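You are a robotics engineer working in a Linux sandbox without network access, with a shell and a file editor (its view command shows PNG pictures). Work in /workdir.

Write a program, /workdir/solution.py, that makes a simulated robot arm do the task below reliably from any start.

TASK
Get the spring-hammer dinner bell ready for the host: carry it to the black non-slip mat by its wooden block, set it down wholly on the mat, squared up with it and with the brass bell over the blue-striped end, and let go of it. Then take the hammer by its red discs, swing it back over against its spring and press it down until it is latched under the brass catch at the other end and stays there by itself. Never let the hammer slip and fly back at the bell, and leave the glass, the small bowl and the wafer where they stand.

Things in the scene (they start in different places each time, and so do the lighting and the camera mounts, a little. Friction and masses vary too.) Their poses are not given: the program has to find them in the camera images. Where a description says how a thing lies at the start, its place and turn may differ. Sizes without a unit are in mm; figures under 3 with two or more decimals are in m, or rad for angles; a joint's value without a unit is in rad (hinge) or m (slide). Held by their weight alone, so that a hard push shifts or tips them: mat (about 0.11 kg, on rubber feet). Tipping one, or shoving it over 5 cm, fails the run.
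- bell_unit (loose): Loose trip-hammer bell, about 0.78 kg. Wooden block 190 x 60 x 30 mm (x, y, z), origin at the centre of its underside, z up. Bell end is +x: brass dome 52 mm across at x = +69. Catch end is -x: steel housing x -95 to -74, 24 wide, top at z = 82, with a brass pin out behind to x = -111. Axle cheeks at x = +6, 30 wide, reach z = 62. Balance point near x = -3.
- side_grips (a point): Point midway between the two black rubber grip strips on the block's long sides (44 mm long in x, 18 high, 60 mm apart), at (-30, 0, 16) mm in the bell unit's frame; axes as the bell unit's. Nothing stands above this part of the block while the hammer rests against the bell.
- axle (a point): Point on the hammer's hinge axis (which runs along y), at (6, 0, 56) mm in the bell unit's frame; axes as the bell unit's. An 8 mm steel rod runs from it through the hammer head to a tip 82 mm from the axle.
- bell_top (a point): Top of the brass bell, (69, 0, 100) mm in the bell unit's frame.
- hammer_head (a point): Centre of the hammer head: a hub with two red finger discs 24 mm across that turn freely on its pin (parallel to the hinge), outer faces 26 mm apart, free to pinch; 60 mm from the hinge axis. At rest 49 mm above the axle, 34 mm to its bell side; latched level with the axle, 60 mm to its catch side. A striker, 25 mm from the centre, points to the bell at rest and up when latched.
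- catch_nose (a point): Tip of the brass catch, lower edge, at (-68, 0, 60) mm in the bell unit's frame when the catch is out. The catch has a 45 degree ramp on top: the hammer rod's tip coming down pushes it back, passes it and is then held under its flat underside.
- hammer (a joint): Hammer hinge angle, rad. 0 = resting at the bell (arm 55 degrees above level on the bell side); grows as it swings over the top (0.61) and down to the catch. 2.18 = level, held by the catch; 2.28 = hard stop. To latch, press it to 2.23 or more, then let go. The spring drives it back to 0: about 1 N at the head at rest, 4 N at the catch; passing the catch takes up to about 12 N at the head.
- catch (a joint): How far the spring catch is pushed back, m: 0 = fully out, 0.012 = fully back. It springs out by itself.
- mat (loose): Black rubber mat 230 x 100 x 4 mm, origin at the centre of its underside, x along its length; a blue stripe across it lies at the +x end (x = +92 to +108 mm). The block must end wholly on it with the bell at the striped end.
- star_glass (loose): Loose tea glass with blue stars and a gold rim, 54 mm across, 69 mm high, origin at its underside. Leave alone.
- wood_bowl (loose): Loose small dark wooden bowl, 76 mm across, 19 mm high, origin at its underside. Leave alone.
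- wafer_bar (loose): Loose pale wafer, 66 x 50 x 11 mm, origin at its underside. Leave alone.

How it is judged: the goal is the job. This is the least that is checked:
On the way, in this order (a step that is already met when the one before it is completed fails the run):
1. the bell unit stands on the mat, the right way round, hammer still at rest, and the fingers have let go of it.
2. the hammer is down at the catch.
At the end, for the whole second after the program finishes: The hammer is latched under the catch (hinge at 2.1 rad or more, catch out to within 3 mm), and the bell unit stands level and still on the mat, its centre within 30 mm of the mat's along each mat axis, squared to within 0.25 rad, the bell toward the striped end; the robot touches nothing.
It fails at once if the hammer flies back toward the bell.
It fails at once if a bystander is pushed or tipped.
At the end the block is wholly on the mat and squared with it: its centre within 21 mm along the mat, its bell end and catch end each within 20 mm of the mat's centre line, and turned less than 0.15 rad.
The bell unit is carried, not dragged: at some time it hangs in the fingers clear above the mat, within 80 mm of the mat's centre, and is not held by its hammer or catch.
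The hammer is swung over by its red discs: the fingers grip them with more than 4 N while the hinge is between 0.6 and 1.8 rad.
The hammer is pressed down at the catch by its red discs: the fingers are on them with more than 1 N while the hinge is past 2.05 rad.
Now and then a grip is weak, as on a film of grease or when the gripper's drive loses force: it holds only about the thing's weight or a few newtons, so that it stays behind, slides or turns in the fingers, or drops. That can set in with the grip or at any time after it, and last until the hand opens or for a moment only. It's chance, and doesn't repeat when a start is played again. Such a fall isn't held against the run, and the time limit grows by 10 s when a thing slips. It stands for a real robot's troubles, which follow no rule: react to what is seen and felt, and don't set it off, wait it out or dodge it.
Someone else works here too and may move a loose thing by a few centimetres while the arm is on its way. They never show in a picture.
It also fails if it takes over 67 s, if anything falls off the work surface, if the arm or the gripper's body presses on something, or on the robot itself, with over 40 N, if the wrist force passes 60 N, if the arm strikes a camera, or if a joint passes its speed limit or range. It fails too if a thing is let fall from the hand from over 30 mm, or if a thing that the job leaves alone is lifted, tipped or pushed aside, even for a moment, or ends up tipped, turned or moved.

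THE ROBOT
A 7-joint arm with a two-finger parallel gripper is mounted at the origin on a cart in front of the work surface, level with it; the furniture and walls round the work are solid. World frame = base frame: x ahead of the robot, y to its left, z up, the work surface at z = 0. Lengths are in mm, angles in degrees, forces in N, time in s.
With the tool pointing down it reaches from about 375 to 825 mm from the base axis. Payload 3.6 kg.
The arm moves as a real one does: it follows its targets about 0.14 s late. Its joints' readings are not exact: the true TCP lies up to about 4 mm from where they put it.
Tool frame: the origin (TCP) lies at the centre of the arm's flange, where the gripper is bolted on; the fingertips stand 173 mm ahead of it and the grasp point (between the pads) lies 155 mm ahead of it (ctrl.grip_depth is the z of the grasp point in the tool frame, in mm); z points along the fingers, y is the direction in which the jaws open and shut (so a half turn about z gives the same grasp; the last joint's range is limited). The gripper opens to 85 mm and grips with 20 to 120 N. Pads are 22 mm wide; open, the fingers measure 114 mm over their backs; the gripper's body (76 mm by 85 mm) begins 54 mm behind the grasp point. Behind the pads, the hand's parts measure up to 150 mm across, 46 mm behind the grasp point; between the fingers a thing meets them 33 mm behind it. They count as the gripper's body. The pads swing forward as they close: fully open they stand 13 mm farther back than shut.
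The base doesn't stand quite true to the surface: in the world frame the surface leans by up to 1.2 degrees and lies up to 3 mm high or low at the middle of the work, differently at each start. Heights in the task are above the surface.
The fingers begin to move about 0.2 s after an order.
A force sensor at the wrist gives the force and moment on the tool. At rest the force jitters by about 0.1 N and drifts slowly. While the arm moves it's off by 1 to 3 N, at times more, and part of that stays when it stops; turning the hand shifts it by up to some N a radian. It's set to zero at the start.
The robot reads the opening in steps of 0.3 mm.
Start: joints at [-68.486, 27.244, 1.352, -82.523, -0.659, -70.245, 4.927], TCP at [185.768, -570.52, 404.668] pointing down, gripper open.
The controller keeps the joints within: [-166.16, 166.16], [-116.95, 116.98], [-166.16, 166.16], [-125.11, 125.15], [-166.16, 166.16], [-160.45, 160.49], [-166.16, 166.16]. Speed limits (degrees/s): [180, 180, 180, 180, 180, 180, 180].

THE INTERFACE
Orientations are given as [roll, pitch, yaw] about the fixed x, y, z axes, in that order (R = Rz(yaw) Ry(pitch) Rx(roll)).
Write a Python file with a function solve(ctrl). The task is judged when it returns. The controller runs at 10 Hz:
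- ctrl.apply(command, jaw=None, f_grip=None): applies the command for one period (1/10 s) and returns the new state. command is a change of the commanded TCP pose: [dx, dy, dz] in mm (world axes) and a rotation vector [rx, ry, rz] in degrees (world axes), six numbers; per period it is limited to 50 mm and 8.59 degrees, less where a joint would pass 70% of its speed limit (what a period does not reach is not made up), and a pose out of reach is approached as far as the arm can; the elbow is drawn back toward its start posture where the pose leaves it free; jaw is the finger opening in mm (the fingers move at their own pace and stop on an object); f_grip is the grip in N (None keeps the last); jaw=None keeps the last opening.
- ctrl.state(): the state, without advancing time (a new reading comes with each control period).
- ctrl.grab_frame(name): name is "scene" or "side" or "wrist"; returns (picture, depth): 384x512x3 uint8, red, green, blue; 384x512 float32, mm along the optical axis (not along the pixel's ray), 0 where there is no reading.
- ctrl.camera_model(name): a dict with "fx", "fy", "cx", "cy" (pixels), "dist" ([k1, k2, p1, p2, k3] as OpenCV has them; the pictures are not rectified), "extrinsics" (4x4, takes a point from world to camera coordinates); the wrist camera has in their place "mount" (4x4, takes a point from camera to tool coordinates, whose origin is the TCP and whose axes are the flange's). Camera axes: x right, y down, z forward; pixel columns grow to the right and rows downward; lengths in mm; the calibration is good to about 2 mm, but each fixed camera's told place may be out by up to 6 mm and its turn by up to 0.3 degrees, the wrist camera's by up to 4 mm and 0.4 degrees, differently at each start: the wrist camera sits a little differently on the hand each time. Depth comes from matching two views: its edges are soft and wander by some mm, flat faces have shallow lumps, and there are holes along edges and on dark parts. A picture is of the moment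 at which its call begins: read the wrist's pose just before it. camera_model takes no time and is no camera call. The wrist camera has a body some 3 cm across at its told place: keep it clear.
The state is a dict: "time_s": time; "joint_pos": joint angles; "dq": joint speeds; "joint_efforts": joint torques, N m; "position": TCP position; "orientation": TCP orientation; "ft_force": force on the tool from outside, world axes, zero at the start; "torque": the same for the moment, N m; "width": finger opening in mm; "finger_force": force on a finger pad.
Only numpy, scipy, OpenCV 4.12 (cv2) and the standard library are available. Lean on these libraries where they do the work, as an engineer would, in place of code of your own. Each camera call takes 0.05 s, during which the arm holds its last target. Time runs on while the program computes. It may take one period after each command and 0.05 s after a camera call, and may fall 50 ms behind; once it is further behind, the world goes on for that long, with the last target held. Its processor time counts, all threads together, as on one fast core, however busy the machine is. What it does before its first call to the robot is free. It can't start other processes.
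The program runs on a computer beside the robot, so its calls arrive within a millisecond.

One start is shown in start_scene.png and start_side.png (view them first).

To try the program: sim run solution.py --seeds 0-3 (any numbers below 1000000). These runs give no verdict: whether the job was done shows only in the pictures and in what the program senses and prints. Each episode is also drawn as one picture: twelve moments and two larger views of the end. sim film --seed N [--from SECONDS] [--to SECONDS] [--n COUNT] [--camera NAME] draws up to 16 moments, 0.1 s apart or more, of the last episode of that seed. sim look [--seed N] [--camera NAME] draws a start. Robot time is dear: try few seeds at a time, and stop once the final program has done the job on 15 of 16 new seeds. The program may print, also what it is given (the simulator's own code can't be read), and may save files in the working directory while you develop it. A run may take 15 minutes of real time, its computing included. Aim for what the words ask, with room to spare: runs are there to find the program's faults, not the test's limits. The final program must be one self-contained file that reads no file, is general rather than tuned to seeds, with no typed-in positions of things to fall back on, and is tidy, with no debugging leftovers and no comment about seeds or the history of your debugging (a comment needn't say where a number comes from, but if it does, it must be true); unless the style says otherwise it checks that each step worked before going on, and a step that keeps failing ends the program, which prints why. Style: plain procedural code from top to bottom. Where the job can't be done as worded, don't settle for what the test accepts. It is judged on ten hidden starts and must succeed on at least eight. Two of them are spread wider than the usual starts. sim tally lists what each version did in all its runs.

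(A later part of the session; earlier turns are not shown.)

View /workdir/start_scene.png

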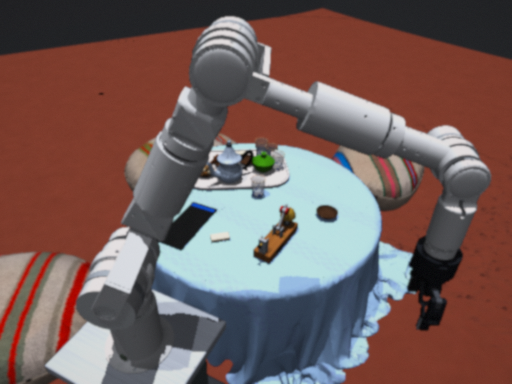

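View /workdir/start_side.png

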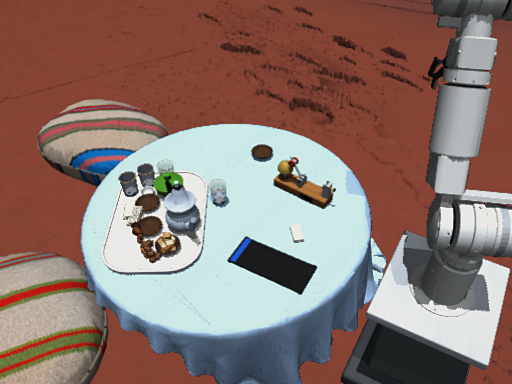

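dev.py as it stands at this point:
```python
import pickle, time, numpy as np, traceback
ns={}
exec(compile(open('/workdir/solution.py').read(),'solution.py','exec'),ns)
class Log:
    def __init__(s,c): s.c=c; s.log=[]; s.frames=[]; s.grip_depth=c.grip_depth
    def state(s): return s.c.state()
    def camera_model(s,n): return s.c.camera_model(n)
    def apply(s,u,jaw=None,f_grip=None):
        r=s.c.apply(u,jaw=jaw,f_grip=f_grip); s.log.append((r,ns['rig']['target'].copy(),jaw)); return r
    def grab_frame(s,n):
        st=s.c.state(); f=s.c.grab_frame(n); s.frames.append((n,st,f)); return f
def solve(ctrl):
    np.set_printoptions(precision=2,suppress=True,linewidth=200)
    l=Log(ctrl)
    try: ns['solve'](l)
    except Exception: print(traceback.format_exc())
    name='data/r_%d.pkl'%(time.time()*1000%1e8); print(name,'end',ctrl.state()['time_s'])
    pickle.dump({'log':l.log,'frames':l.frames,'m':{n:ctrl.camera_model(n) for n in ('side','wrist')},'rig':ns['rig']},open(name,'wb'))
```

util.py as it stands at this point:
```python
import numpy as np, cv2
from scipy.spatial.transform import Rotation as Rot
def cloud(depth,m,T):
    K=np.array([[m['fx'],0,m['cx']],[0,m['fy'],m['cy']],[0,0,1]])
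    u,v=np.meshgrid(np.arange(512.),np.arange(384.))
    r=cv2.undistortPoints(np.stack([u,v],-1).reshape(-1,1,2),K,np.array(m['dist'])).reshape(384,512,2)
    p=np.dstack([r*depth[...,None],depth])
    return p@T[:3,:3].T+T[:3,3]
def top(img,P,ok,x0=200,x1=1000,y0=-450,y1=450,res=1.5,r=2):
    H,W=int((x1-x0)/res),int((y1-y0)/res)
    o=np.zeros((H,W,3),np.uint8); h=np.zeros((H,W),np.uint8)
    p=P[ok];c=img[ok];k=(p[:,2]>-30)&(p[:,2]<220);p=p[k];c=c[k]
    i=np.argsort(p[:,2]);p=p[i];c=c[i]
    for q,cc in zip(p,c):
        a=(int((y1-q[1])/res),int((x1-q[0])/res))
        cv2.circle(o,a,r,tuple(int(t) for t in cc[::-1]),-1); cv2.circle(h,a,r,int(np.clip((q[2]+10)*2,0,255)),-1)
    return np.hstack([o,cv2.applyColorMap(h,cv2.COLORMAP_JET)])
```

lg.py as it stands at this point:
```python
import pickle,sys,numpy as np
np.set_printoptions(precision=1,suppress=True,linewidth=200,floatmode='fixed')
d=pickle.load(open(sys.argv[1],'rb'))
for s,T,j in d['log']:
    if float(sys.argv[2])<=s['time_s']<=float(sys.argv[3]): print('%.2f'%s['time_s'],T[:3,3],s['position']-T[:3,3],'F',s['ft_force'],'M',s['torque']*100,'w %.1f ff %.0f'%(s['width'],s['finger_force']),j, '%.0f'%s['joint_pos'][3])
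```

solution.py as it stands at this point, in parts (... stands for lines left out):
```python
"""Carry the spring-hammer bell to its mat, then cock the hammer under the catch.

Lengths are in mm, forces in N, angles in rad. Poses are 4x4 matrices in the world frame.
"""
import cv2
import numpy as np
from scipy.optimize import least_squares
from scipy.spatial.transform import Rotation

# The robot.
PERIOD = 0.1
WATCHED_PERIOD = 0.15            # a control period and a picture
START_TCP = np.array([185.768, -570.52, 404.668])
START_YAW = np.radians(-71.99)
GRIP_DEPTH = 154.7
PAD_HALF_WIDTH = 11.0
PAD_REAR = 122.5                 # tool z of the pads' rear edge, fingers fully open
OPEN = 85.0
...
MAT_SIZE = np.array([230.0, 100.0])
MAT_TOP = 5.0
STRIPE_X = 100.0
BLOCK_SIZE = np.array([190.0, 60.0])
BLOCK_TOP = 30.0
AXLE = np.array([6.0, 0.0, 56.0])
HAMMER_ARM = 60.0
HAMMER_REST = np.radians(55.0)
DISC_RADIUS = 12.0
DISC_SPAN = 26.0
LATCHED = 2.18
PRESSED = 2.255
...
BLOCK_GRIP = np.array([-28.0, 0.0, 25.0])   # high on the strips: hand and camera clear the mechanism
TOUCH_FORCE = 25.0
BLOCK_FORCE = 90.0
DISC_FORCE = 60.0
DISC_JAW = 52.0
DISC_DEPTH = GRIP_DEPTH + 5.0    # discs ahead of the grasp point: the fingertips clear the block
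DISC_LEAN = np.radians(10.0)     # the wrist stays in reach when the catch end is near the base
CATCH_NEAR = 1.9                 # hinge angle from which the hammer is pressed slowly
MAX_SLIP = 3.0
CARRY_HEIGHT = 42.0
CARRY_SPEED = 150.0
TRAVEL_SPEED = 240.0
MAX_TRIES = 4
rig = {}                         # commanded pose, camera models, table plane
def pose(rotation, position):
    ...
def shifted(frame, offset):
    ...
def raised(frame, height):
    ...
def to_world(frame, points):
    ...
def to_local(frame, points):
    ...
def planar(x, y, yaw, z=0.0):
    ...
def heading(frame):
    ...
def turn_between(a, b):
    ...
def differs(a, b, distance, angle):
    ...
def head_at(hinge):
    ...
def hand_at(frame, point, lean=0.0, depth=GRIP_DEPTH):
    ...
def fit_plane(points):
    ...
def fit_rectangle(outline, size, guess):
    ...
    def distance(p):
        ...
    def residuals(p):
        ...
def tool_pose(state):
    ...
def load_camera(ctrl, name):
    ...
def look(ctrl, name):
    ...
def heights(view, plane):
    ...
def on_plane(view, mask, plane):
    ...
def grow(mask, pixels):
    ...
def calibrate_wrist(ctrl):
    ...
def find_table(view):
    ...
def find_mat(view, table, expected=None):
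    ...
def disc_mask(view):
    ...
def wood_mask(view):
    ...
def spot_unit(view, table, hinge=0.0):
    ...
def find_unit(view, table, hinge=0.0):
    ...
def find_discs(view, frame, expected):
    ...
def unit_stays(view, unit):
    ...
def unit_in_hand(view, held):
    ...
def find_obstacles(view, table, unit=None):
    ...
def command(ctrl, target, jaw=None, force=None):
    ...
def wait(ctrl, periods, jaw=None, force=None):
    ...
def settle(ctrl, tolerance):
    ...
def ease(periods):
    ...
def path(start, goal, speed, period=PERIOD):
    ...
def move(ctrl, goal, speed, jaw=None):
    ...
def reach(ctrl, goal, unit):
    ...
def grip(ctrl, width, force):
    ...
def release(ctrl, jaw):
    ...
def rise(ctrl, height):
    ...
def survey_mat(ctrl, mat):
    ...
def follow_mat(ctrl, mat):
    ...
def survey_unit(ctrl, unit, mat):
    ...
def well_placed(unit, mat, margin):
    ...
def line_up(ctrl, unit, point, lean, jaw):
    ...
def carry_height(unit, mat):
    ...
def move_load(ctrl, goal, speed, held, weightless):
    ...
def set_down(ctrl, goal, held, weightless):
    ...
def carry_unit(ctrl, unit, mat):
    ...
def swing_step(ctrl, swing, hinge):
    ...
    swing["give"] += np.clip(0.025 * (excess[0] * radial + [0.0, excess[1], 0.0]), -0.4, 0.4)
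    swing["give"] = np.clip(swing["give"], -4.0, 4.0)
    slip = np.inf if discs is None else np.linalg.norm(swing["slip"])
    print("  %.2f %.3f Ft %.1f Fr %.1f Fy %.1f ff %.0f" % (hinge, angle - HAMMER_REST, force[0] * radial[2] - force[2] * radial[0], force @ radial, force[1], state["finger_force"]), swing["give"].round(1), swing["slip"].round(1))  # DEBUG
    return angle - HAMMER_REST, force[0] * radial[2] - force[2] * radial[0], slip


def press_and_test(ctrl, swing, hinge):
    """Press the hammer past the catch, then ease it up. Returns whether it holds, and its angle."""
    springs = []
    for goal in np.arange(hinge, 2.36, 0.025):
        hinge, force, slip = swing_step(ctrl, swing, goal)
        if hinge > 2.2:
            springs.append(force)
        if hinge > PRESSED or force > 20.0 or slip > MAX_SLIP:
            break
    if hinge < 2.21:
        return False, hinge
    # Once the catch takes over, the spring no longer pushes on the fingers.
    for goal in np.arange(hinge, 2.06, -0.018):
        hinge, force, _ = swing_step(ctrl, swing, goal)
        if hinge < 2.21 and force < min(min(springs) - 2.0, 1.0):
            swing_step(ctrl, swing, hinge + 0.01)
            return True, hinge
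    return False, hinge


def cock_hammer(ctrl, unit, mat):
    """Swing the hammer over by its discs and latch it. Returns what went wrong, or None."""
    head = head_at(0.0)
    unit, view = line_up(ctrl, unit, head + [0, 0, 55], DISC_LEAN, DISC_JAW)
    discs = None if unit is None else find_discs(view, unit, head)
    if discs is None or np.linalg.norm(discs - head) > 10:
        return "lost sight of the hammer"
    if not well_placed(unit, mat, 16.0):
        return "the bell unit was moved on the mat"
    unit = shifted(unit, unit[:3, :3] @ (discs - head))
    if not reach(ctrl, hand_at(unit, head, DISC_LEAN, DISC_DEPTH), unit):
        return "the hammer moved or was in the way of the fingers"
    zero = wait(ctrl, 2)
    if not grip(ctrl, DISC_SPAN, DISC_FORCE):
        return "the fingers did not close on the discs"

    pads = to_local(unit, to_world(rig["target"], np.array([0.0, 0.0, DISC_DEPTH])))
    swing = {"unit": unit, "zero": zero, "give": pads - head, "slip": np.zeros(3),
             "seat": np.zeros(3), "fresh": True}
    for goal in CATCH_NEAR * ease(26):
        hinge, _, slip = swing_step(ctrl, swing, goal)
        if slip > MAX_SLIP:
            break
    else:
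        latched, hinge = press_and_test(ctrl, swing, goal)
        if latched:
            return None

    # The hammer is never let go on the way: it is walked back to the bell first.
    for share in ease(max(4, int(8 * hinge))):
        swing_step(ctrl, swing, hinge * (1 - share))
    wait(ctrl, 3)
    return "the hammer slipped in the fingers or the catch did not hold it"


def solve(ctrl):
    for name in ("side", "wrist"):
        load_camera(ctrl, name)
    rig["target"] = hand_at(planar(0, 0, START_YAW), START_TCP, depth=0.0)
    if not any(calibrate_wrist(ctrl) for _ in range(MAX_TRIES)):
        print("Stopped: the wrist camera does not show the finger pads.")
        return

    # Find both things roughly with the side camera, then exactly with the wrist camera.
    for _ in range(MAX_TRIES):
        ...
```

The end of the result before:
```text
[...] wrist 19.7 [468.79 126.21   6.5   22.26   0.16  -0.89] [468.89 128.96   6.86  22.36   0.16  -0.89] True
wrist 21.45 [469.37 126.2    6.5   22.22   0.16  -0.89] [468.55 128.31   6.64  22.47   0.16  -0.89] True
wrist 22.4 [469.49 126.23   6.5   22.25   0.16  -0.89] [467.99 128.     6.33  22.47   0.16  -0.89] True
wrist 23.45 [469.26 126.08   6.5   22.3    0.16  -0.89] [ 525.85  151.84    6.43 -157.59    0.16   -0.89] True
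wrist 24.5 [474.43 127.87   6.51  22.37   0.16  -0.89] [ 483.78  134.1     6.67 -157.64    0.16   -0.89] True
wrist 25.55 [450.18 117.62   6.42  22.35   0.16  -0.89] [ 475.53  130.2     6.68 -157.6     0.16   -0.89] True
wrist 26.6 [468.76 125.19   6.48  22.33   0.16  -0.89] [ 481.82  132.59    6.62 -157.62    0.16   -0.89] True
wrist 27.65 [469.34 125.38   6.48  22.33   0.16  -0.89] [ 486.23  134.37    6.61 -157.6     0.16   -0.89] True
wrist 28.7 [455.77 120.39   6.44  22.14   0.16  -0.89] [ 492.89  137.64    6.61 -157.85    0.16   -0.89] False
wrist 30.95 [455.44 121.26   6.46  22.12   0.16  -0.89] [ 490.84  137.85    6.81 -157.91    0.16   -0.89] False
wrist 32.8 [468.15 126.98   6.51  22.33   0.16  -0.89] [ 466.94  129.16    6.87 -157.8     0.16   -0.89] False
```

```bash
cd /workdir; python3 - <<'E'
s=open('/workdir/solution.py').read()
def rep(a,b):
    global s
    assert s.count(a)==1,a
    s=s.replace(a,b)
def cut(a,b,new):
    global s
    i=s.index(a);j=s.index(b) if b else len(s);s=s[:i]+new+s[j:]
rep("-71.99","-71.96")
cut("def press_and_test(","def cock_hammer(",'''def press_and_test(ctrl, swing, spring):
    """Press the hammer past the catch, then ease it up. Returns whether it holds, and its angle."""
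    for goal in np.arange(CATCH_NEAR + 0.025, 2.36, 0.025):
        hinge, force, slip = swing_step(ctrl, swing, goal)
        if hinge > PRESSED or force > 20.0 or slip > (MAX_SLIP if hinge < 2.1 else 2 * MAX_SLIP):
            break
    # Once the catch takes over, the spring's push on the fingers gives way to a pull.
    for goal in np.arange(hinge - 0.018, 2.04, -0.018):
        hinge, force, _ = swing_step(ctrl, swing, goal)
        if 2.1 < hinge < 2.23 and force < spring - 3.5:
            swing_step(ctrl, swing, hinge + 0.01)
            return True, hinge
    return False, hinge


''')
rep('''    for goal in CATCH_NEAR * ease(26):
        hinge, _, slip = swing_step(ctrl, swing, goal)
''','''    forces = []
    for goal in CATCH_NEAR * ease(26):
        hinge, force, slip = swing_step(ctrl, swing, goal)
        forces.append(force)
''')
rep("press_and_test(ctrl, swing, goal)","press_and_test(ctrl, swing, np.median(forces[-3:]))")
open('/workdir/solution.py','w').write(s)
E
sim run dev.py --seeds 9-11
```

```text
seed 9: ran (11.8 s)
  peaks (forces smoothed over 0.04 s; joint_speed as a share of its limit): {'wrist_N': 2.94, 'joint_speed': 0.7}
  printed:
    Stopped: the mat could not be measured from above.
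    data/r_20460063.pkl end 10.5
seed 10: stopped at 38.70 s: the program stopped with an error, or used up its computing time (38.7 s)
  peaks (forces smoothed over 0.04 s; joint_speed as a share of its limit): {'wrist_N': 26.5, 'joint_speed': 0.7}
  printed:
    Traceback (most recent call last):
      File "/workdir/dev.py", line 18, in solve
        pickle.dump({'log':l.log,'frames':l.frames,'m':{n:ctrl.camera_model(n) for n in ('side','wrist')},'rig':ns['rig']},open(name,'wb'))
        ~~~~~~~~~~~^^^^^^^^^^^^^^^^^^^^^^^^^^^^^^^^^^^^^^^^^^^^^^^^^^^^^^^^^^^^^^^^^^^^^^^^^^^^^^^^^^^^^^^^^^^^^^^^^^^^^^^^^^^^^^^^^^^^^^^^
    OSError: [Errno 27] File too large
    unit on mat 11.8 [-12.9 364.7  -7.3] -0.327
    unit on mat 25.05 [-0.3  2.1  0.8] 0.0
      0.01 -0.006 Ft -3.0 Fr 4.7 Fy 0.4 ff 65 [0.  0.  0.3] [0. 0. 0.]
      0.03 -0.006 Ft -3.0 Fr 7.2 Fy 0.3 ff 65 [0.1 0.  0.5] [ 0.  0. -0.]
      0.06 0.004 Ft 1.6 Fr 5.8 Fy -0.3 ff 65 [0.2 0.  0.6] [ 0.1  0.  -0. ]
      0.11 0.042 Ft 2.0 Fr 3.8 Fy -0.6 ff 65 [0.2 0.  0.6] [ 0.1  0.  -0.1]
      0.17 0.100 Ft 1.8 Fr 2.0 Fy -1.3 ff 64 [0.2 0.  0.6] [ 0.   0.  -0.1]
      0.24 0.167 Ft 1.8 Fr -0.1 Fy -0.5 ff 64 [0.2 0.  0.6] [ 0.   0.  -0.2]
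      0.32 0.243 Ft 2.0 Fr -1.9 Fy 0.1 ff 64 [0.2 0.  0.6] [ 0.   0.  -0.1]
      0.41 0.332 Ft 2.0 Fr -2.9 Fy -0.7 ff 64 [0.2 0.  0.6] [ 0.   0.  -0.2]
      0.51 0.413 Ft 2.5 Fr -4.4 Fy -0.2 ff 64 [0.2 0.  0.5] [ 0.1  0.  -0.2]
      0.61 0.504 Ft 2.4 Fr -4.1 Fy -0.8 ff 64 [0.2 0.  0.4] [ 0.   0.  -0.2]
      0.72 0.604 Ft 2.3 Fr -3.7 Fy -0.5 ff 64 [0.2 0.  0.4] [ 0.1  0.  -0.2]
      0.84 0.715 Ft 1.8 Fr -4.3 Fy 0.0 ff 64 [0.2 0.  0.3] [ 0.1  0.  -0.2]
      0.95 0.815 Ft 4.1 Fr 8.3 Fy 1.0 ff 66 [0.2 0.  0.5] [ 0.1  0.  -0.1]
      1.06 0.943 Ft 4.8 Fr 13.2 Fy 1.7 ff 66 [0.1 0.  0.8] [ 0.1  0.  -0. ]
      1.18 1.065 Ft 6.5 Fr 21.4 Fy 3.0 ff 67 [-0.2  0.   1.2] [-0.   0.   0.1]
      1.29 1.192 Ft 6.7 Fr 25.6 Fy 2.5 ff 68 [-0.5  0.1  1.6] [-0.   0.   0.2]
      1.39 1.315 Ft 6.4 Fr 25.6 Fy 2.7 ff 67 [-0.9  0.1  2. ] [0.  0.  0.2]
      1.49 1.426 Ft 5.6 Fr 23.2 Fy 1.6 ff 67 [-1.3  0.1  2.3] [-0.   0.   0.2]
      1.58 1.520 Ft 5.0 Fr 18.9 Fy 1.7 ff 66 [-1.6  0.1  2.6] [-0.1  0.   0.2]
      1.66 1.594 Ft 5.0 Fr 16.2 Fy 1.4 ff 66 [-1.9  0.1  2.8] [-0.1  0.   0.1]
      1.73 1.652 Ft 4.8 Fr 14.0 Fy 0.9 ff 66 [-2.2  0.1  3. ] [-0.1  0.   0. ]
      1.79 1.712 Ft 4.2 Fr 11.5 Fy 0.6 ff 65 [-2.4  0.1  3.1] [-0.1  0.   0. ]
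      1.84 1.765 Ft 3.9 Fr 10.5 Fy 0.2 ff 65 [-2.6  0.1  3.2] [-0.   0.   0.1]
      1.87 1.811 Ft 3.9 Fr 10.4 Fy 0.5 ff 65 [-2.8  0.1  3.2] [-0.1  0.   0. ]
      1.89 1.845 Ft 4.0 Fr 10.0 Fy 0.1 ff 65 [-3.   0.1  3.3] [-0.1  0.  -0. ]
      1.90 1.864 Ft 3.9 Fr 9.6 Fy 0.5 ff 65 [-3.2  0.1  3.4] [-0.1  0.   0. ]
      1.92 1.874 Ft 4.1 Fr 9.0 Fy 0.4 ff 65 [-3.4  0.1  3.4] [-0.1  0.   0. ]
      1.95 1.896 Ft 3.8 Fr 8.8 Fy 0.4 ff 65 [-3.6  0.1  3.5] [-0.1  0.   0. ]
      1.97 1.919 Ft 3.7 Fr 8.8 Fy 0.3 ff 65 [-3.7  0.1  3.5] [-0.1  0.  -0. ]
      2.00 1.942 Ft 3.9 Fr 8.8 Fy 0.4 ff 65 [-3.9  0.1  3.6] [-0.1  0.   0. ]
      2.02 1.964 Ft 3.6 Fr 8.2 Fy 0.5 ff 65 [-4.   0.1  3.6] [-0.1  0.   0. ]
      2.05 1.989 Ft 4.0 Fr 7.8 Fy 0.4 ff 65 [-4.   0.1  3.6] [-0.1  0.   0. ]
      2.07 2.012 Ft 4.0 Fr 6.9 Fy 0.2 ff 65 [-4.   0.1  3.7] [-0.1  0.   0. ]
      2.10 2.037 Ft 3.9 Fr 7.1 Fy 0.2 ff 65 [-4.   0.1  3.7] [-0.   0.  -0.1]
      2.12 2.058 Ft 7.6 Fr 7.7 Fy 0.2 ff 65 [-4.   0.1  3.7] [-0.1  0.  -0. ]
      2.15 2.078 Ft 8.2 Fr 8.3 Fy 0.4 ff 65 [-4.   0.1  3.7] [-0.  0. -0.]
      2.17 2.102 Ft 9.4 Fr 8.7 Fy 0.5 ff 65 [-4.   0.1  3.7] [-0.  0. -0.]
      2.20 2.128 Ft 6.5 Fr 8.6 Fy -0.1 ff 65 [-4.   0.1  3.7] [-0.1  0.  -0.1]
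      2.22 2.153 Ft 4.8 Fr 6.4 Fy 0.2 ff 65 [-4.   0.1  3.7] [-0.1  0.  -0.1]
      2.25 2.176 Ft 4.7 Fr 6.5 Fy -0.0 ff 65 [-4.   0.1  3.7] [-0.1  0.  -0.1]
      2.27 2.201 Ft 3.8 Fr 5.7 Fy 0.2 ff 65 [-4.   0.1  3.7] [-0.1  0.  -0.1]
      2.30 2.233 Ft 1.7 Fr 4.4 Fy -0.3 ff 64 [-4.   0.1  3.7] [-0.   0.  -0.1]
      2.32 2.274 Ft 3.9 Fr 5.9 Fy 0.2 ff 65 [-4.   0.1  3.7] [ 0.   0.  -0.1]
      2.26 2.294 Ft 4.2 Fr 5.8 Fy 0.2 ff 65 [-4.   0.1  3.7] [ 0.   0.  -0.1]
      2.24 2.285 Ft 3.4 Fr 0.5 Fy -0.5 ff 65 [-4.   0.1  3.7] [ 0.   0.  -0.1]
      2.22 2.257 Ft 3.1 Fr 0.8 Fy -0.8 ff 65 [-4.   0.1  3.7] [-0.   0.  -0.1]
      2.20 2.235 Ft -3.1 Fr 2.0 Fy -0.9 ff 64 [-4.   0.1  3.7] [ 0.   0.  -0.1]
      2.18 2.218 Ft -4.5 Fr 0.7 Fy -0.6 ff 64 [-4.   0.1  3.7] [ 0.   0.  -0.1]
      2.23 2.198 Ft -4.9 Fr -0.1 Fy -0.6 ff 64 [-4.   0.1  3.7] [ 0.1  0.  -0.1]
    Done: hammer latched; block -8.1 mm along, 2.9 mm across, -0.1 degrees off the mat's centre.
    data/r_20539587.pkl end 38.7
seed 11: stopped at 40.00 s: the program stopped with an error, or used up its computing time (40.0 s)
  peaks (forces smoothed over 0.04 s; joint_speed as a share of its limit): {'wrist_N': 24.19, 'joint_speed': 0.7}
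  printed:
    Traceback (most recent call last):
      File "/workdir/dev.py", line 18, in solve
        pickle.dump({'log':l.log,'frames':l.frames,'m':{n:ctrl.camera_model(n) for n in ('side','wrist')},'rig':ns['rig']},open(name,'wb'))
        ~~~~~~~~~~~^^^^^^^^^^^^^^^^^^^^^^^^^^^^^^^^^^^^^^^^^^^^^^^^^^^^^^^^^^^^^^^^^^^^^^^^^^^^^^^^^^^^^^^^^^^^^^^^^^^^^^^^^^^^^^^^^^^^^^^^
    OSError: [Errno 27] File too large
    unit on mat 12.5 [ 188.5 -256.8   -5.8] 0.088
    unit on mat 25.35 [-3.3 -0.   0.9] 0.002
      0.01 -0.005 Ft -0.5 Fr 2.3 Fy 1.6 ff 65 [0.  0.  0.2] [0. 0. 0.]
      0.03 -0.001 Ft 1.4 Fr 1.7 Fy 2.1 ff 64 [0.  0.  0.2] [-0.  0.  0.]
      0.06 0.018 Ft 1.7 Fr 1.5 Fy 2.9 ff 64 [0.  0.  0.2] [-0.   0.   0.1]
      0.11 0.047 Ft 1.9 Fr 1.2 Fy 2.2 ff 64 [0.  0.1 0.2] [ 0.1  0.  -0. ]
      0.17 0.095 Ft 2.3 Fr 1.7 Fy 2.4 ff 64 [0.  0.1 0.2] [0. 0. 0.]
      0.24 0.158 Ft 2.0 Fr 1.8 Fy 2.2 ff 64 [0.  0.1 0.2] [0. 0. 0.]
      0.32 0.229 Ft 2.0 Fr 2.0 Fy 2.4 ff 65 [0.  0.1 0.2] [ 0.1  0.  -0.1]
      0.41 0.314 Ft 2.3 Fr 2.9 Fy 2.5 ff 65 [0.  0.2 0.2] [ 0.1  0.  -0.1]
      0.51 0.413 Ft 2.4 Fr 2.5 Fy 1.9 ff 65 [0.  0.2 0.2] [ 0.1  0.  -0.1]
      0.61 0.506 Ft 2.3 Fr 2.2 Fy 2.2 ff 64 [0.  0.2 0.3] [ 0.1  0.  -0. ]
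      0.72 0.607 Ft 2.7 Fr 2.9 Fy 2.1 ff 65 [0.  0.2 0.3] [ 0.1  0.  -0. ]
      0.84 0.716 Ft 2.6 Fr 2.9 Fy 2.0 ff 65 [0.  0.2 0.3] [0.1 0.  0. ]
      0.95 0.828 Ft 2.7 Fr 3.3 Fy 1.9 ff 65 [0.  0.2 0.4] [0.1 0.  0. ]
      1.06 0.945 Ft 2.7 Fr 2.4 Fy 1.2 ff 65 [0.  0.2 0.4] [0.  0.  0.1]
      1.18 1.061 Ft 3.1 Fr 2.6 Fy 1.2 ff 65 [0.  0.2 0.4] [-0.   0.   0.1]
      1.29 1.175 Ft 2.5 Fr 1.7 Fy 1.5 ff 65 [0.  0.2 0.4] [-0.1  0.   0.1]
      1.39 1.282 Ft 2.6 Fr 1.0 Fy 1.6 ff 65 [0.  0.2 0.4] [-0.   0.   0.1]
      1.49 1.372 Ft 2.9 Fr -0.3 Fy 1.9 ff 65 [0.  0.2 0.4] [0. 0. 0.]
      1.58 1.455 Ft 3.2 Fr -1.3 Fy 1.5 ff 65 [0.  0.2 0.4] [0.1 0.  0. ]
      1.66 1.561 Ft 3.3 Fr -1.3 Fy 1.0 ff 65 [0.  0.2 0.4] [-0.   0.   0.1]
      1.73 1.654 Ft 3.2 Fr -1.8 Fy 0.5 ff 65 [0.  0.2 0.4] [-0.   0.   0.1]
      1.79 1.731 Ft 3.0 Fr -1.6 Fy 0.6 ff 65 [0.  0.2 0.4] [0. 0. 0.]
      1.84 1.792 Ft 3.4 Fr -2.0 Fy -0.3 ff 65 [0.  0.2 0.4] [-0.   0.   0.1]
      1.87 1.841 Ft 3.0 Fr -2.1 Fy 0.1 ff 65 [0.  0.2 0.4] [0. 0. 0.]
      1.89 1.876 Ft 3.4 Fr -2.3 Fy 0.0 ff 65 [0.1 0.2 0.4] [0.  0.  0.1]
      1.90 1.898 Ft 3.2 Fr -2.2 Fy -0.3 ff 65 [0.1 0.2 0.4] [0. 0. 0.]
      1.92 1.911 Ft 3.2 Fr -2.5 Fy -0.7 ff 65 [0.1 0.2 0.4] [0. 0. 0.]
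      1.95 1.933 Ft 3.4 Fr -2.4 Fy -0.8 ff 65 [0.1 0.2 0.4] [0.1 0.  0. ]
      1.97 1.958 Ft 3.6 Fr -2.1 Fy -0.4 ff 65 [0.1 0.2 0.4] [ 0.  0. -0.]
      2.00 1.982 Ft 3.2 Fr -2.7 Fy -0.6 ff 65 [0.2 0.2 0.4] [0. 0. 0.]
      2.02 2.003 Ft 7.0 Fr -1.9 Fy -0.5 ff 65 [0.2 0.2 0.4] [0.  0.  0.1]
      2.05 2.027 Ft 7.6 Fr -1.5 Fy -0.6 ff 65 [0.2 0.2 0.4] [-0.   0.   0.1]
      2.07 2.052 Ft 9.1 Fr -1.4 Fy -0.6 ff 65 [0.2 0.2 0.4] [0.  0.  0.1]
      2.10 2.079 Ft 5.7 Fr -1.8 Fy -0.3 ff 65 [0.2 0.2 0.4] [0.1 0.  0.1]
      2.12 2.107 Ft 4.4 Fr -2.4 Fy -0.8 ff 65 [0.2 0.2 0.4] [0.1 0.  0.1]
      2.15 2.133 Ft 4.3 Fr -2.6 Fy -0.5 ff 65 [0.2 0.2 0.4] [0.1 0.  0.1]
      2.17 2.159 Ft 3.1 Fr -3.0 Fy -0.3 ff 65 [0.3 0.2 0.4] [0. 0. 0.]
      2.20 2.188 Ft -0.7 Fr -3.2 Fy -0.1 ff 64 [0.3 0.2 0.4] [-0.  0.  0.]
      2.22 2.207 Ft 3.6 Fr -2.2 Fy -0.5 ff 65 [0.3 0.2 0.4] [0. 0. 0.]
      2.25 2.231 Ft 3.5 Fr -2.2 Fy -1.1 ff 65 [0.4 0.2 0.4] [0.  0.  0.1]
      2.27 2.256 Ft 3.5 Fr -2.3 Fy -0.9 ff 65 [0.4 0.2 0.4] [0.1 0.  0.1]
      2.24 2.275 Ft 3.5 Fr -2.0 Fy -0.8 ff 65 [0.4 0.2 0.4] [0.1 0.  0.1]
      2.22 2.274 Ft 3.6 Fr -3.6 Fy 0.3 ff 65 [0.4 0.2 0.4] [0.1 0.  0.1]
      2.20 2.258 Ft 3.5 Fr -6.1 Fy 2.1 ff 65 [0.6 0.3 0.4] [0.1 0.  0.1]
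      2.18 2.241 Ft 3.2 Fr -5.4 Fy 2.8 ff 65 [0.7 0.3 0.4] [0.1 0.  0.1]
      2.17 2.224 Ft 3.1 Fr -4.8 Fy 2.9 ff 65 [0.7 0.3 0.4] [0.1 0.  0. ]
      2.15 2.206 Ft 3.3 Fr -4.8 Fy 2.9 ff 65 [0.8 0.4 0.4] [0.1 0.  0.1]
      2.13 2.194 Ft -1.8 Fr -3.4 Fy 1.1 ff 64 [0.9 0.4 0.4] [ 0.1  0.  -0. ]
      2.20 2.183 Ft -5.1 Fr -0.3 Fy 0.9 ff 64 [0.9 0.4 0.4] [ 0.1  0.  -0. ]
    Done: hammer latched; block -2.8 mm along, -0.1 mm across, -0.2 degrees off the mat's centre.
    data/r_20576701.pkl end 40.0
seed 9 drawn, picture: /workdir/pics/film_11_9.png
seed 10 drawn, picture: /workdir/pics/film_11_10.png
seed 11 drawn, picture: /workdir/pics/film_11_11.png
3 run
```

```bash
cd /workdir; rm data/r_205* data/r_20460063.pkl; python3 - <<'E'
s=open('/workdir/solution.py').read()
a='hand_at(planar(0, 0, START_YAW), START_TCP, depth=0.0)'
assert a in s
s=s.replace(a,'pose(Rotation.from_euler("xz", [np.pi, START_YAW]).as_matrix(), START_TCP)')
open('/workdir/solution.py','w').write(s)
s=open('dev.py').read()
s=s.replace("    pickle.dump({'log':l.log,'frames':l.frames","""    import cv2
    fr=[(n,st,(cv2.imencode('.jpg',f[0],[1,95,cv2.IMWRITE_JPEG_SAMPLING_FACTOR,0x111111])[1],cv2.imencode('.png',np.clip(f[1]*5,0,65535).astype(np.uint16))[1])) for n,st,f in l.frames]
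    ns['rig'].pop('mat_view',0)
    pickle.dump({'log':l.log,'frames':fr""")
open('dev.py','w').write(s)
E
cat >> util.py <<'E'
def load(f):
    import pickle
    d=pickle.load(open(f,'rb'))
    d['frames']=[(n,s,(cv2.imdecode(a,1),cv2.imdecode(b,-1).astype(np.float32)/5)) for n,s,(a,b) in d['frames']]
    return d
E
sed -i "s/d=pickle.load(open(sys.argv\[1\],'rb'))/from util import load;d=load(sys.argv[1])/" fr.py
sed -i "s/'%.0f'%s\['joint_pos'\]\[3\]/s['joint_pos']/" lg.py
sim run dev.py --seeds 9-10
```

```text
seed 9: ran (35.48 s, 0.62 s of it while the program computed)
  peaks (forces smoothed over 0.04 s; joint_speed as a share of its limit): {'wrist_N': 31.87, 'joint_speed': 0.2}; upsets: ['bell_unit was moved 22 mm at 5.4 s']
  printed:
    unit on mat 5.1 [-146.4  461.4   -5.8] 0.608
    unit on mat 19.6 [5.  0.6 0.7] 0.004
      0.01 -0.010 Ft -4.0 Fr 5.9 Fy 1.1 ff 65 [ 0.1 -0.   0.4] [0. 0. 0.]
      0.03 -0.006 Ft -2.4 Fr 5.9 Fy 0.6 ff 65 [ 0.1 -0.   0.5] [-0.1  0.   0. ]
      0.06 0.006 Ft 2.0 Fr 4.2 Fy -0.2 ff 65 [ 0.2 -0.   0.6] [-0.1  0.  -0. ]
      0.11 0.047 Ft 2.1 Fr 2.1 Fy 0.1 ff 65 [ 0.2 -0.   0.6] [-0.1  0.  -0. ]
      0.17 0.100 Ft 1.6 Fr -0.4 Fy -0.7 ff 64 [ 0.2 -0.   0.6] [-0.   0.  -0.1]
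      0.24 0.169 Ft 2.0 Fr -1.7 Fy -0.0 ff 64 [ 0.2 -0.   0.6] [-0.1  0.  -0.1]
      0.32 0.243 Ft 2.4 Fr -3.7 Fy 0.8 ff 64 [ 0.2 -0.   0.5] [-0.1  0.  -0.2]
      0.41 0.323 Ft 2.5 Fr -5.3 Fy 0.7 ff 64 [ 0.1 -0.   0.4] [-0.1  0.  -0.2]
      0.51 0.407 Ft 2.2 Fr -4.3 Fy 0.7 ff 64 [ 0.1 -0.   0.4] [-0.1  0.  -0.2]
      0.61 0.500 Ft 2.2 Fr -4.5 Fy 0.4 ff 64 [ 0.1 -0.   0.3] [-0.1  0.  -0.2]
      0.72 0.602 Ft 2.3 Fr -4.7 Fy -0.2 ff 64 [ 0.1 -0.   0.2] [-0.1  0.  -0.2]
      0.84 0.715 Ft 1.3 Fr -4.4 Fy 0.2 ff 64 [ 0.1 -0.   0.1] [-0.2  0.  -0.1]
      0.95 0.812 Ft 3.3 Fr 5.0 Fy 0.3 ff 65 [ 0.1 -0.   0.2] [-0.1  0.  -0. ]
      1.06 0.912 Ft 6.0 Fr 14.2 Fy 0.5 ff 66 [-0.  -0.   0.5] [-0.1  0.   0.1]
      1.18 1.044 Ft 7.5 Fr 22.1 Fy 1.5 ff 67 [-0.2 -0.   0.9] [-0.1  0.   0.2]
      1.29 1.164 Ft 7.6 Fr 28.3 Fy 1.6 ff 68 [-0.6  0.   1.3] [-0.2  0.   0.3]
      1.39 1.292 Ft 8.3 Fr 30.7 Fy 3.6 ff 68 [-1.   0.1  1.7] [-0.3  0.   0.4]
      1.49 1.411 Ft 7.6 Fr 29.3 Fy 3.8 ff 67 [-1.4  0.1  2.1] [-0.3  0.   0.4]
      1.58 1.518 Ft 6.7 Fr 27.0 Fy 3.9 ff 67 [-1.8  0.2  2.5] [-0.4  0.   0.4]
      1.66 1.587 Ft 4.7 Fr 16.7 Fy 0.9 ff 66 [-2.1  0.2  2.7] [-0.4  0.   0.3]
      1.73 1.652 Ft 4.8 Fr 14.8 Fy 0.3 ff 66 [-2.4  0.2  2.9] [-0.3  0.   0.2]
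      1.79 1.702 Ft 4.1 Fr 13.2 Fy -0.1 ff 65 [-2.6  0.2  3. ] [-0.3  0.   0.2]
      1.84 1.749 Ft 4.2 Fr 12.6 Fy 0.4 ff 65 [-2.9  0.2  3.2] [-0.3  0.   0.2]
      1.87 1.795 Ft 4.4 Fr 12.5 Fy -0.2 ff 65 [-3.1  0.2  3.3] [-0.3  0.   0.2]
      1.89 1.829 Ft 3.8 Fr 10.7 Fy -0.6 ff 65 [-3.4  0.2  3.3] [-0.4  0.   0.1]
      1.90 1.844 Ft 3.9 Fr 9.4 Fy -0.7 ff 65 [-3.5  0.2  3.4] [-0.4  0.   0.2]
      1.92 1.854 Ft 3.7 Fr 9.0 Fy -0.8 ff 65 [-3.7  0.2  3.5] [-0.3  0.   0.1]
      1.95 1.876 Ft 4.0 Fr 8.6 Fy -0.9 ff 65 [-3.9  0.2  3.5] [-0.3  0.   0.1]
      1.97 1.899 Ft 3.9 Fr 8.6 Fy -0.7 ff 65 [-4.   0.2  3.6] [-0.2  0.   0.1]
      2.00 1.923 Ft 3.5 Fr 8.5 Fy -1.1 ff 65 [-4.   0.2  3.6] [-0.3  0.   0.1]
      2.02 1.947 Ft 3.6 Fr 8.4 Fy -0.7 ff 65 [-4.   0.2  3.7] [-0.3  0.   0.1]
      2.05 1.972 Ft 3.7 Fr 8.8 Fy -0.9 ff 65 [-4.   0.2  3.7] [-0.2  0.   0.1]
      2.07 1.996 Ft 3.7 Fr 8.5 Fy -0.7 ff 65 [-4.   0.2  3.7] [-0.3  0.   0.1]
      2.10 2.018 Ft 3.9 Fr 8.1 Fy -0.9 ff 65 [-4.   0.2  3.8] [-0.2  0.   0.1]
      2.12 2.043 Ft 3.5 Fr 8.3 Fy -0.8 ff 65 [-4.   0.2  3.8] [-0.3  0.   0.1]
      2.15 2.062 Ft 7.6 Fr 9.6 Fy -0.3 ff 65 [-4.   0.2  3.8] [-0.3  0.   0.1]
      2.17 2.085 Ft 7.9 Fr 10.3 Fy -0.5 ff 65 [-4.   0.2  3.8] [-0.3  0.   0.1]
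      2.20 2.107 Ft 9.7 Fr 10.4 Fy -0.2 ff 65 [-4.   0.2  3.8] [-0.3  0.   0.1]
      2.22 2.134 Ft 6.2 Fr 8.0 Fy -0.5 ff 65 [-4.   0.2  3.8] [-0.2  0.   0.1]
      2.25 2.160 Ft 4.8 Fr 6.9 Fy -0.5 ff 65 [-4.   0.2  3.8] [-0.2  0.   0. ]
      2.27 2.184 Ft 4.4 Fr 7.0 Fy -1.1 ff 65 [-4.   0.2  3.8] [-0.3  0.   0.1]
      2.30 2.209 Ft 2.6 Fr 5.8 Fy -1.0 ff 65 [-4.   0.2  3.8] [-0.2  0.   0.1]
      2.32 2.242 Ft 3.9 Fr 4.8 Fy -0.6 ff 65 [-4.   0.2  3.8] [-0.3  0.   0.1]
      2.35 2.281 Ft 3.9 Fr 5.8 Fy -0.4 ff 65 [-4.   0.2  3.8] [-0.3  0.   0.1]
      2.26 2.299 Ft 4.2 Fr 6.3 Fy -0.7 ff 65 [-4.   0.2  3.8] [-0.3  0.   0. ]
      2.24 2.288 Ft 3.4 Fr 0.5 Fy -2.1 ff 65 [-4.   0.2  3.8] [-0.2  0.   0. ]
      2.23 2.262 Ft 3.4 Fr 0.6 Fy -2.7 ff 65 [-4.   0.1  3.8] [-0.3  0.   0.1]
      2.21 2.238 Ft 1.5 Fr 2.5 Fy -2.8 ff 64 [-4.   0.1  3.8] [-0.3  0.   0. ]
      2.19 2.231 Ft -4.4 Fr 2.0 Fy -0.6 ff 64 [-4.   0.1  3.8] [-0.2  0.  -0. ]
      2.17 2.205 Ft -5.2 Fr -0.2 Fy -0.8 ff 64 [-4.   0.1  3.8] [-0.2  0.  -0. ]
      2.22 2.186 Ft -5.9 Fr -0.8 Fy -0.3 ff 64 [-4.   0.1  3.8] [-0.2  0.  -0. ]
    Done: hammer latched; block -5.7 mm along, 1.1 mm across, 0.3 degrees off the mat's centre.
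    data/r_20759884.pkl end 33.55
seed 10: ran (34.21 s, 0.71 s of it while the program computed)
  peaks (forces smoothed over 0.04 s; joint_speed as a share of its limit): {'wrist_N': 25.89, 'joint_speed': 0.34}
  printed:
    unit on mat 4.8 [-12.9 364.6  -7.5] -0.326
    unit on mat 18.55 [-1.9  2.   0.8] -0.0
      0.01 -0.007 Ft -3.4 Fr 4.5 Fy -0.4 ff 65 [0.  0.  0.3] [0. 0. 0.]
      0.03 -0.007 Ft -3.1 Fr 7.3 Fy -0.3 ff 65 [0.1 0.  0.5] [ 0.1  0.  -0. ]
      0.06 0.002 Ft 1.8 Fr 6.0 Fy -0.8 ff 65 [0.2 0.  0.6] [ 0.  0. -0.]
      0.11 0.040 Ft 1.5 Fr 4.4 Fy -1.1 ff 65 [0.2 0.  0.6] [ 0.1  0.  -0.1]
      0.17 0.097 Ft 1.9 Fr 2.5 Fy -1.2 ff 64 [0.2 0.  0.6] [ 0.   0.  -0.1]
      0.24 0.166 Ft 2.0 Fr 0.7 Fy -0.3 ff 64 [0.2 0.  0.6] [ 0.   0.  -0.1]
      0.32 0.243 Ft 2.0 Fr -1.5 Fy -0.7 ff 64 [0.2 0.  0.6] [-0.   0.  -0.1]
      0.41 0.331 Ft 2.2 Fr -2.9 Fy -1.0 ff 64 [0.2 0.  0.6] [-0.   0.  -0.2]
      0.51 0.413 Ft 2.4 Fr -4.1 Fy 0.2 ff 64 [0.2 0.  0.5] [-0.   0.  -0.1]
      0.61 0.503 Ft 2.1 Fr -3.7 Fy -0.4 ff 64 [0.2 0.  0.5] [ 0.   0.  -0.2]
      0.72 0.605 Ft 2.2 Fr -4.1 Fy -0.2 ff 64 [0.2 0.  0.4] [ 0.   0.  -0.2]
      0.84 0.715 Ft 1.7 Fr -3.7 Fy -0.2 ff 64 [0.2 0.  0.4] [ 0.   0.  -0.2]
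      0.95 0.812 Ft 4.3 Fr 8.0 Fy 1.1 ff 65 [0.2 0.  0.5] [ 0.1  0.  -0.1]
      1.06 0.941 Ft 4.6 Fr 14.6 Fy 1.9 ff 66 [0.1 0.  0.8] [0.1 0.  0. ]
      1.18 1.064 Ft 6.3 Fr 22.2 Fy 2.8 ff 67 [-0.1  0.   1.2] [-0.   0.   0.2]
      1.29 1.191 Ft 6.9 Fr 24.7 Fy 2.6 ff 67 [-0.5  0.1  1.6] [-0.1  0.   0.2]
      1.39 1.315 Ft 6.4 Fr 24.5 Fy 2.6 ff 67 [-0.8  0.1  2. ] [-0.1  0.   0.2]
      1.49 1.427 Ft 6.1 Fr 22.6 Fy 2.2 ff 67 [-1.2  0.1  2.4] [-0.2  0.   0.2]
      1.58 1.520 Ft 4.5 Fr 19.4 Fy 1.5 ff 66 [-1.6  0.1  2.7] [-0.2  0.   0.2]
      1.66 1.592 Ft 4.2 Fr 16.0 Fy 1.1 ff 66 [-1.9  0.1  2.9] [-0.2  0.   0.1]
      1.73 1.651 Ft 5.1 Fr 14.6 Fy 0.6 ff 66 [-2.2  0.1  3. ] [-0.2  0.   0.1]
      1.79 1.712 Ft 4.0 Fr 11.8 Fy 1.0 ff 65 [-2.4  0.1  3.2] [-0.2  0.   0.1]
      1.84 1.765 Ft 4.2 Fr 10.9 Fy 0.4 ff 65 [-2.6  0.1  3.3] [-0.1  0.   0. ]
      1.87 1.811 Ft 4.0 Fr 10.0 Fy 0.7 ff 65 [-2.8  0.1  3.3] [-0.2  0.   0. ]
      1.89 1.843 Ft 3.8 Fr 9.3 Fy 0.5 ff 65 [-3.   0.1  3.4] [-0.1  0.   0. ]
      1.90 1.863 Ft 3.7 Fr 9.0 Fy 0.3 ff 65 [-3.2  0.1  3.5] [-0.  0. -0.]
      1.92 1.874 Ft 3.8 Fr 8.7 Fy 0.4 ff 65 [-3.3  0.1  3.5] [-0.1  0.   0. ]
      1.95 1.893 Ft 3.9 Fr 8.1 Fy 0.6 ff 65 [-3.5  0.1  3.6] [-0.1  0.   0. ]
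      1.97 1.918 Ft 4.0 Fr 8.3 Fy 0.1 ff 65 [-3.7  0.1  3.6] [-0.1  0.  -0. ]
      2.00 1.942 Ft 3.5 Fr 8.3 Fy 0.3 ff 65 [-3.8  0.1  3.6] [-0.1  0.  -0. ]
      2.02 1.965 Ft 3.6 Fr 8.1 Fy 0.4 ff 65 [-4.   0.1  3.7] [-0.2  0.   0. ]
      2.05 1.988 Ft 4.1 Fr 7.9 Fy 0.4 ff 65 [-4.   0.1  3.7] [-0.2  0.   0.1]
      2.07 2.012 Ft 4.0 Fr 7.7 Fy 0.5 ff 65 [-4.   0.1  3.7] [-0.2  0.   0. ]
      2.10 2.035 Ft 3.8 Fr 7.0 Fy 0.4 ff 65 [-4.   0.1  3.8] [-0.1  0.   0. ]
      2.12 2.055 Ft 7.1 Fr 7.6 Fy 0.8 ff 65 [-4.   0.1  3.8] [-0.1  0.   0.1]
      2.15 2.078 Ft 8.0 Fr 7.8 Fy 0.5 ff 65 [-4.   0.1  3.8] [-0.1  0.   0.1]
      2.17 2.102 Ft 9.1 Fr 8.4 Fy 0.7 ff 65 [-4.   0.1  3.8] [-0.1  0.   0. ]
      2.20 2.128 Ft 6.1 Fr 7.8 Fy 0.4 ff 65 [-4.   0.1  3.8] [-0.1  0.   0. ]
      2.22 2.154 Ft 5.2 Fr 6.9 Fy 0.4 ff 65 [-4.   0.1  3.8] [-0.1  0.  -0. ]
      2.25 2.177 Ft 4.5 Fr 6.7 Fy 0.1 ff 65 [-4.   0.1  3.8] [-0.1  0.  -0. ]
      2.27 2.201 Ft 3.5 Fr 5.1 Fy 0.5 ff 65 [-4.   0.1  3.8] [-0.1  0.  -0. ]
      2.30 2.232 Ft 1.7 Fr 3.8 Fy 0.5 ff 64 [-4.   0.1  3.8] [-0.1  0.   0. ]
      2.32 2.274 Ft 3.7 Fr 5.4 Fy 0.1 ff 65 [-4.   0.1  3.8] [-0.1  0.  -0. ]
      2.26 2.293 Ft 3.7 Fr 5.7 Fy 0.3 ff 65 [-4.   0.1  3.8] [-0.2  0.   0. ]
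      2.24 2.285 Ft 2.9 Fr 0.2 Fy -0.6 ff 65 [-4.   0.1  3.8] [-0.  0. -0.]
      2.22 2.258 Ft 3.2 Fr 1.1 Fy -0.3 ff 65 [-4.   0.1  3.8] [-0.  0. -0.]
      2.20 2.237 Ft -3.0 Fr 2.0 Fy -0.7 ff 64 [-4.   0.1  3.8] [ 0.1  0.  -0.1]
      2.18 2.219 Ft -4.7 Fr 1.4 Fy -0.1 ff 64 [-4.   0.1  3.8] [ 0.   0.  -0.1]
      2.23 2.198 Ft -5.3 Fr -0.1 Fy -0.7 ff 64 [-4.   0.1  3.8] [-0.   0.  -0.1]
    Done: hammer latched; block -8.7 mm along, 3.1 mm across, -0.1 degrees off the mat's centre.
    data/r_20696810.pkl end 32.2
seed 9 drawn, picture: /workdir/pics/film_13_9.png
seed 10 drawn, picture: /workdir/pics/film_13_10.png
2 run
```

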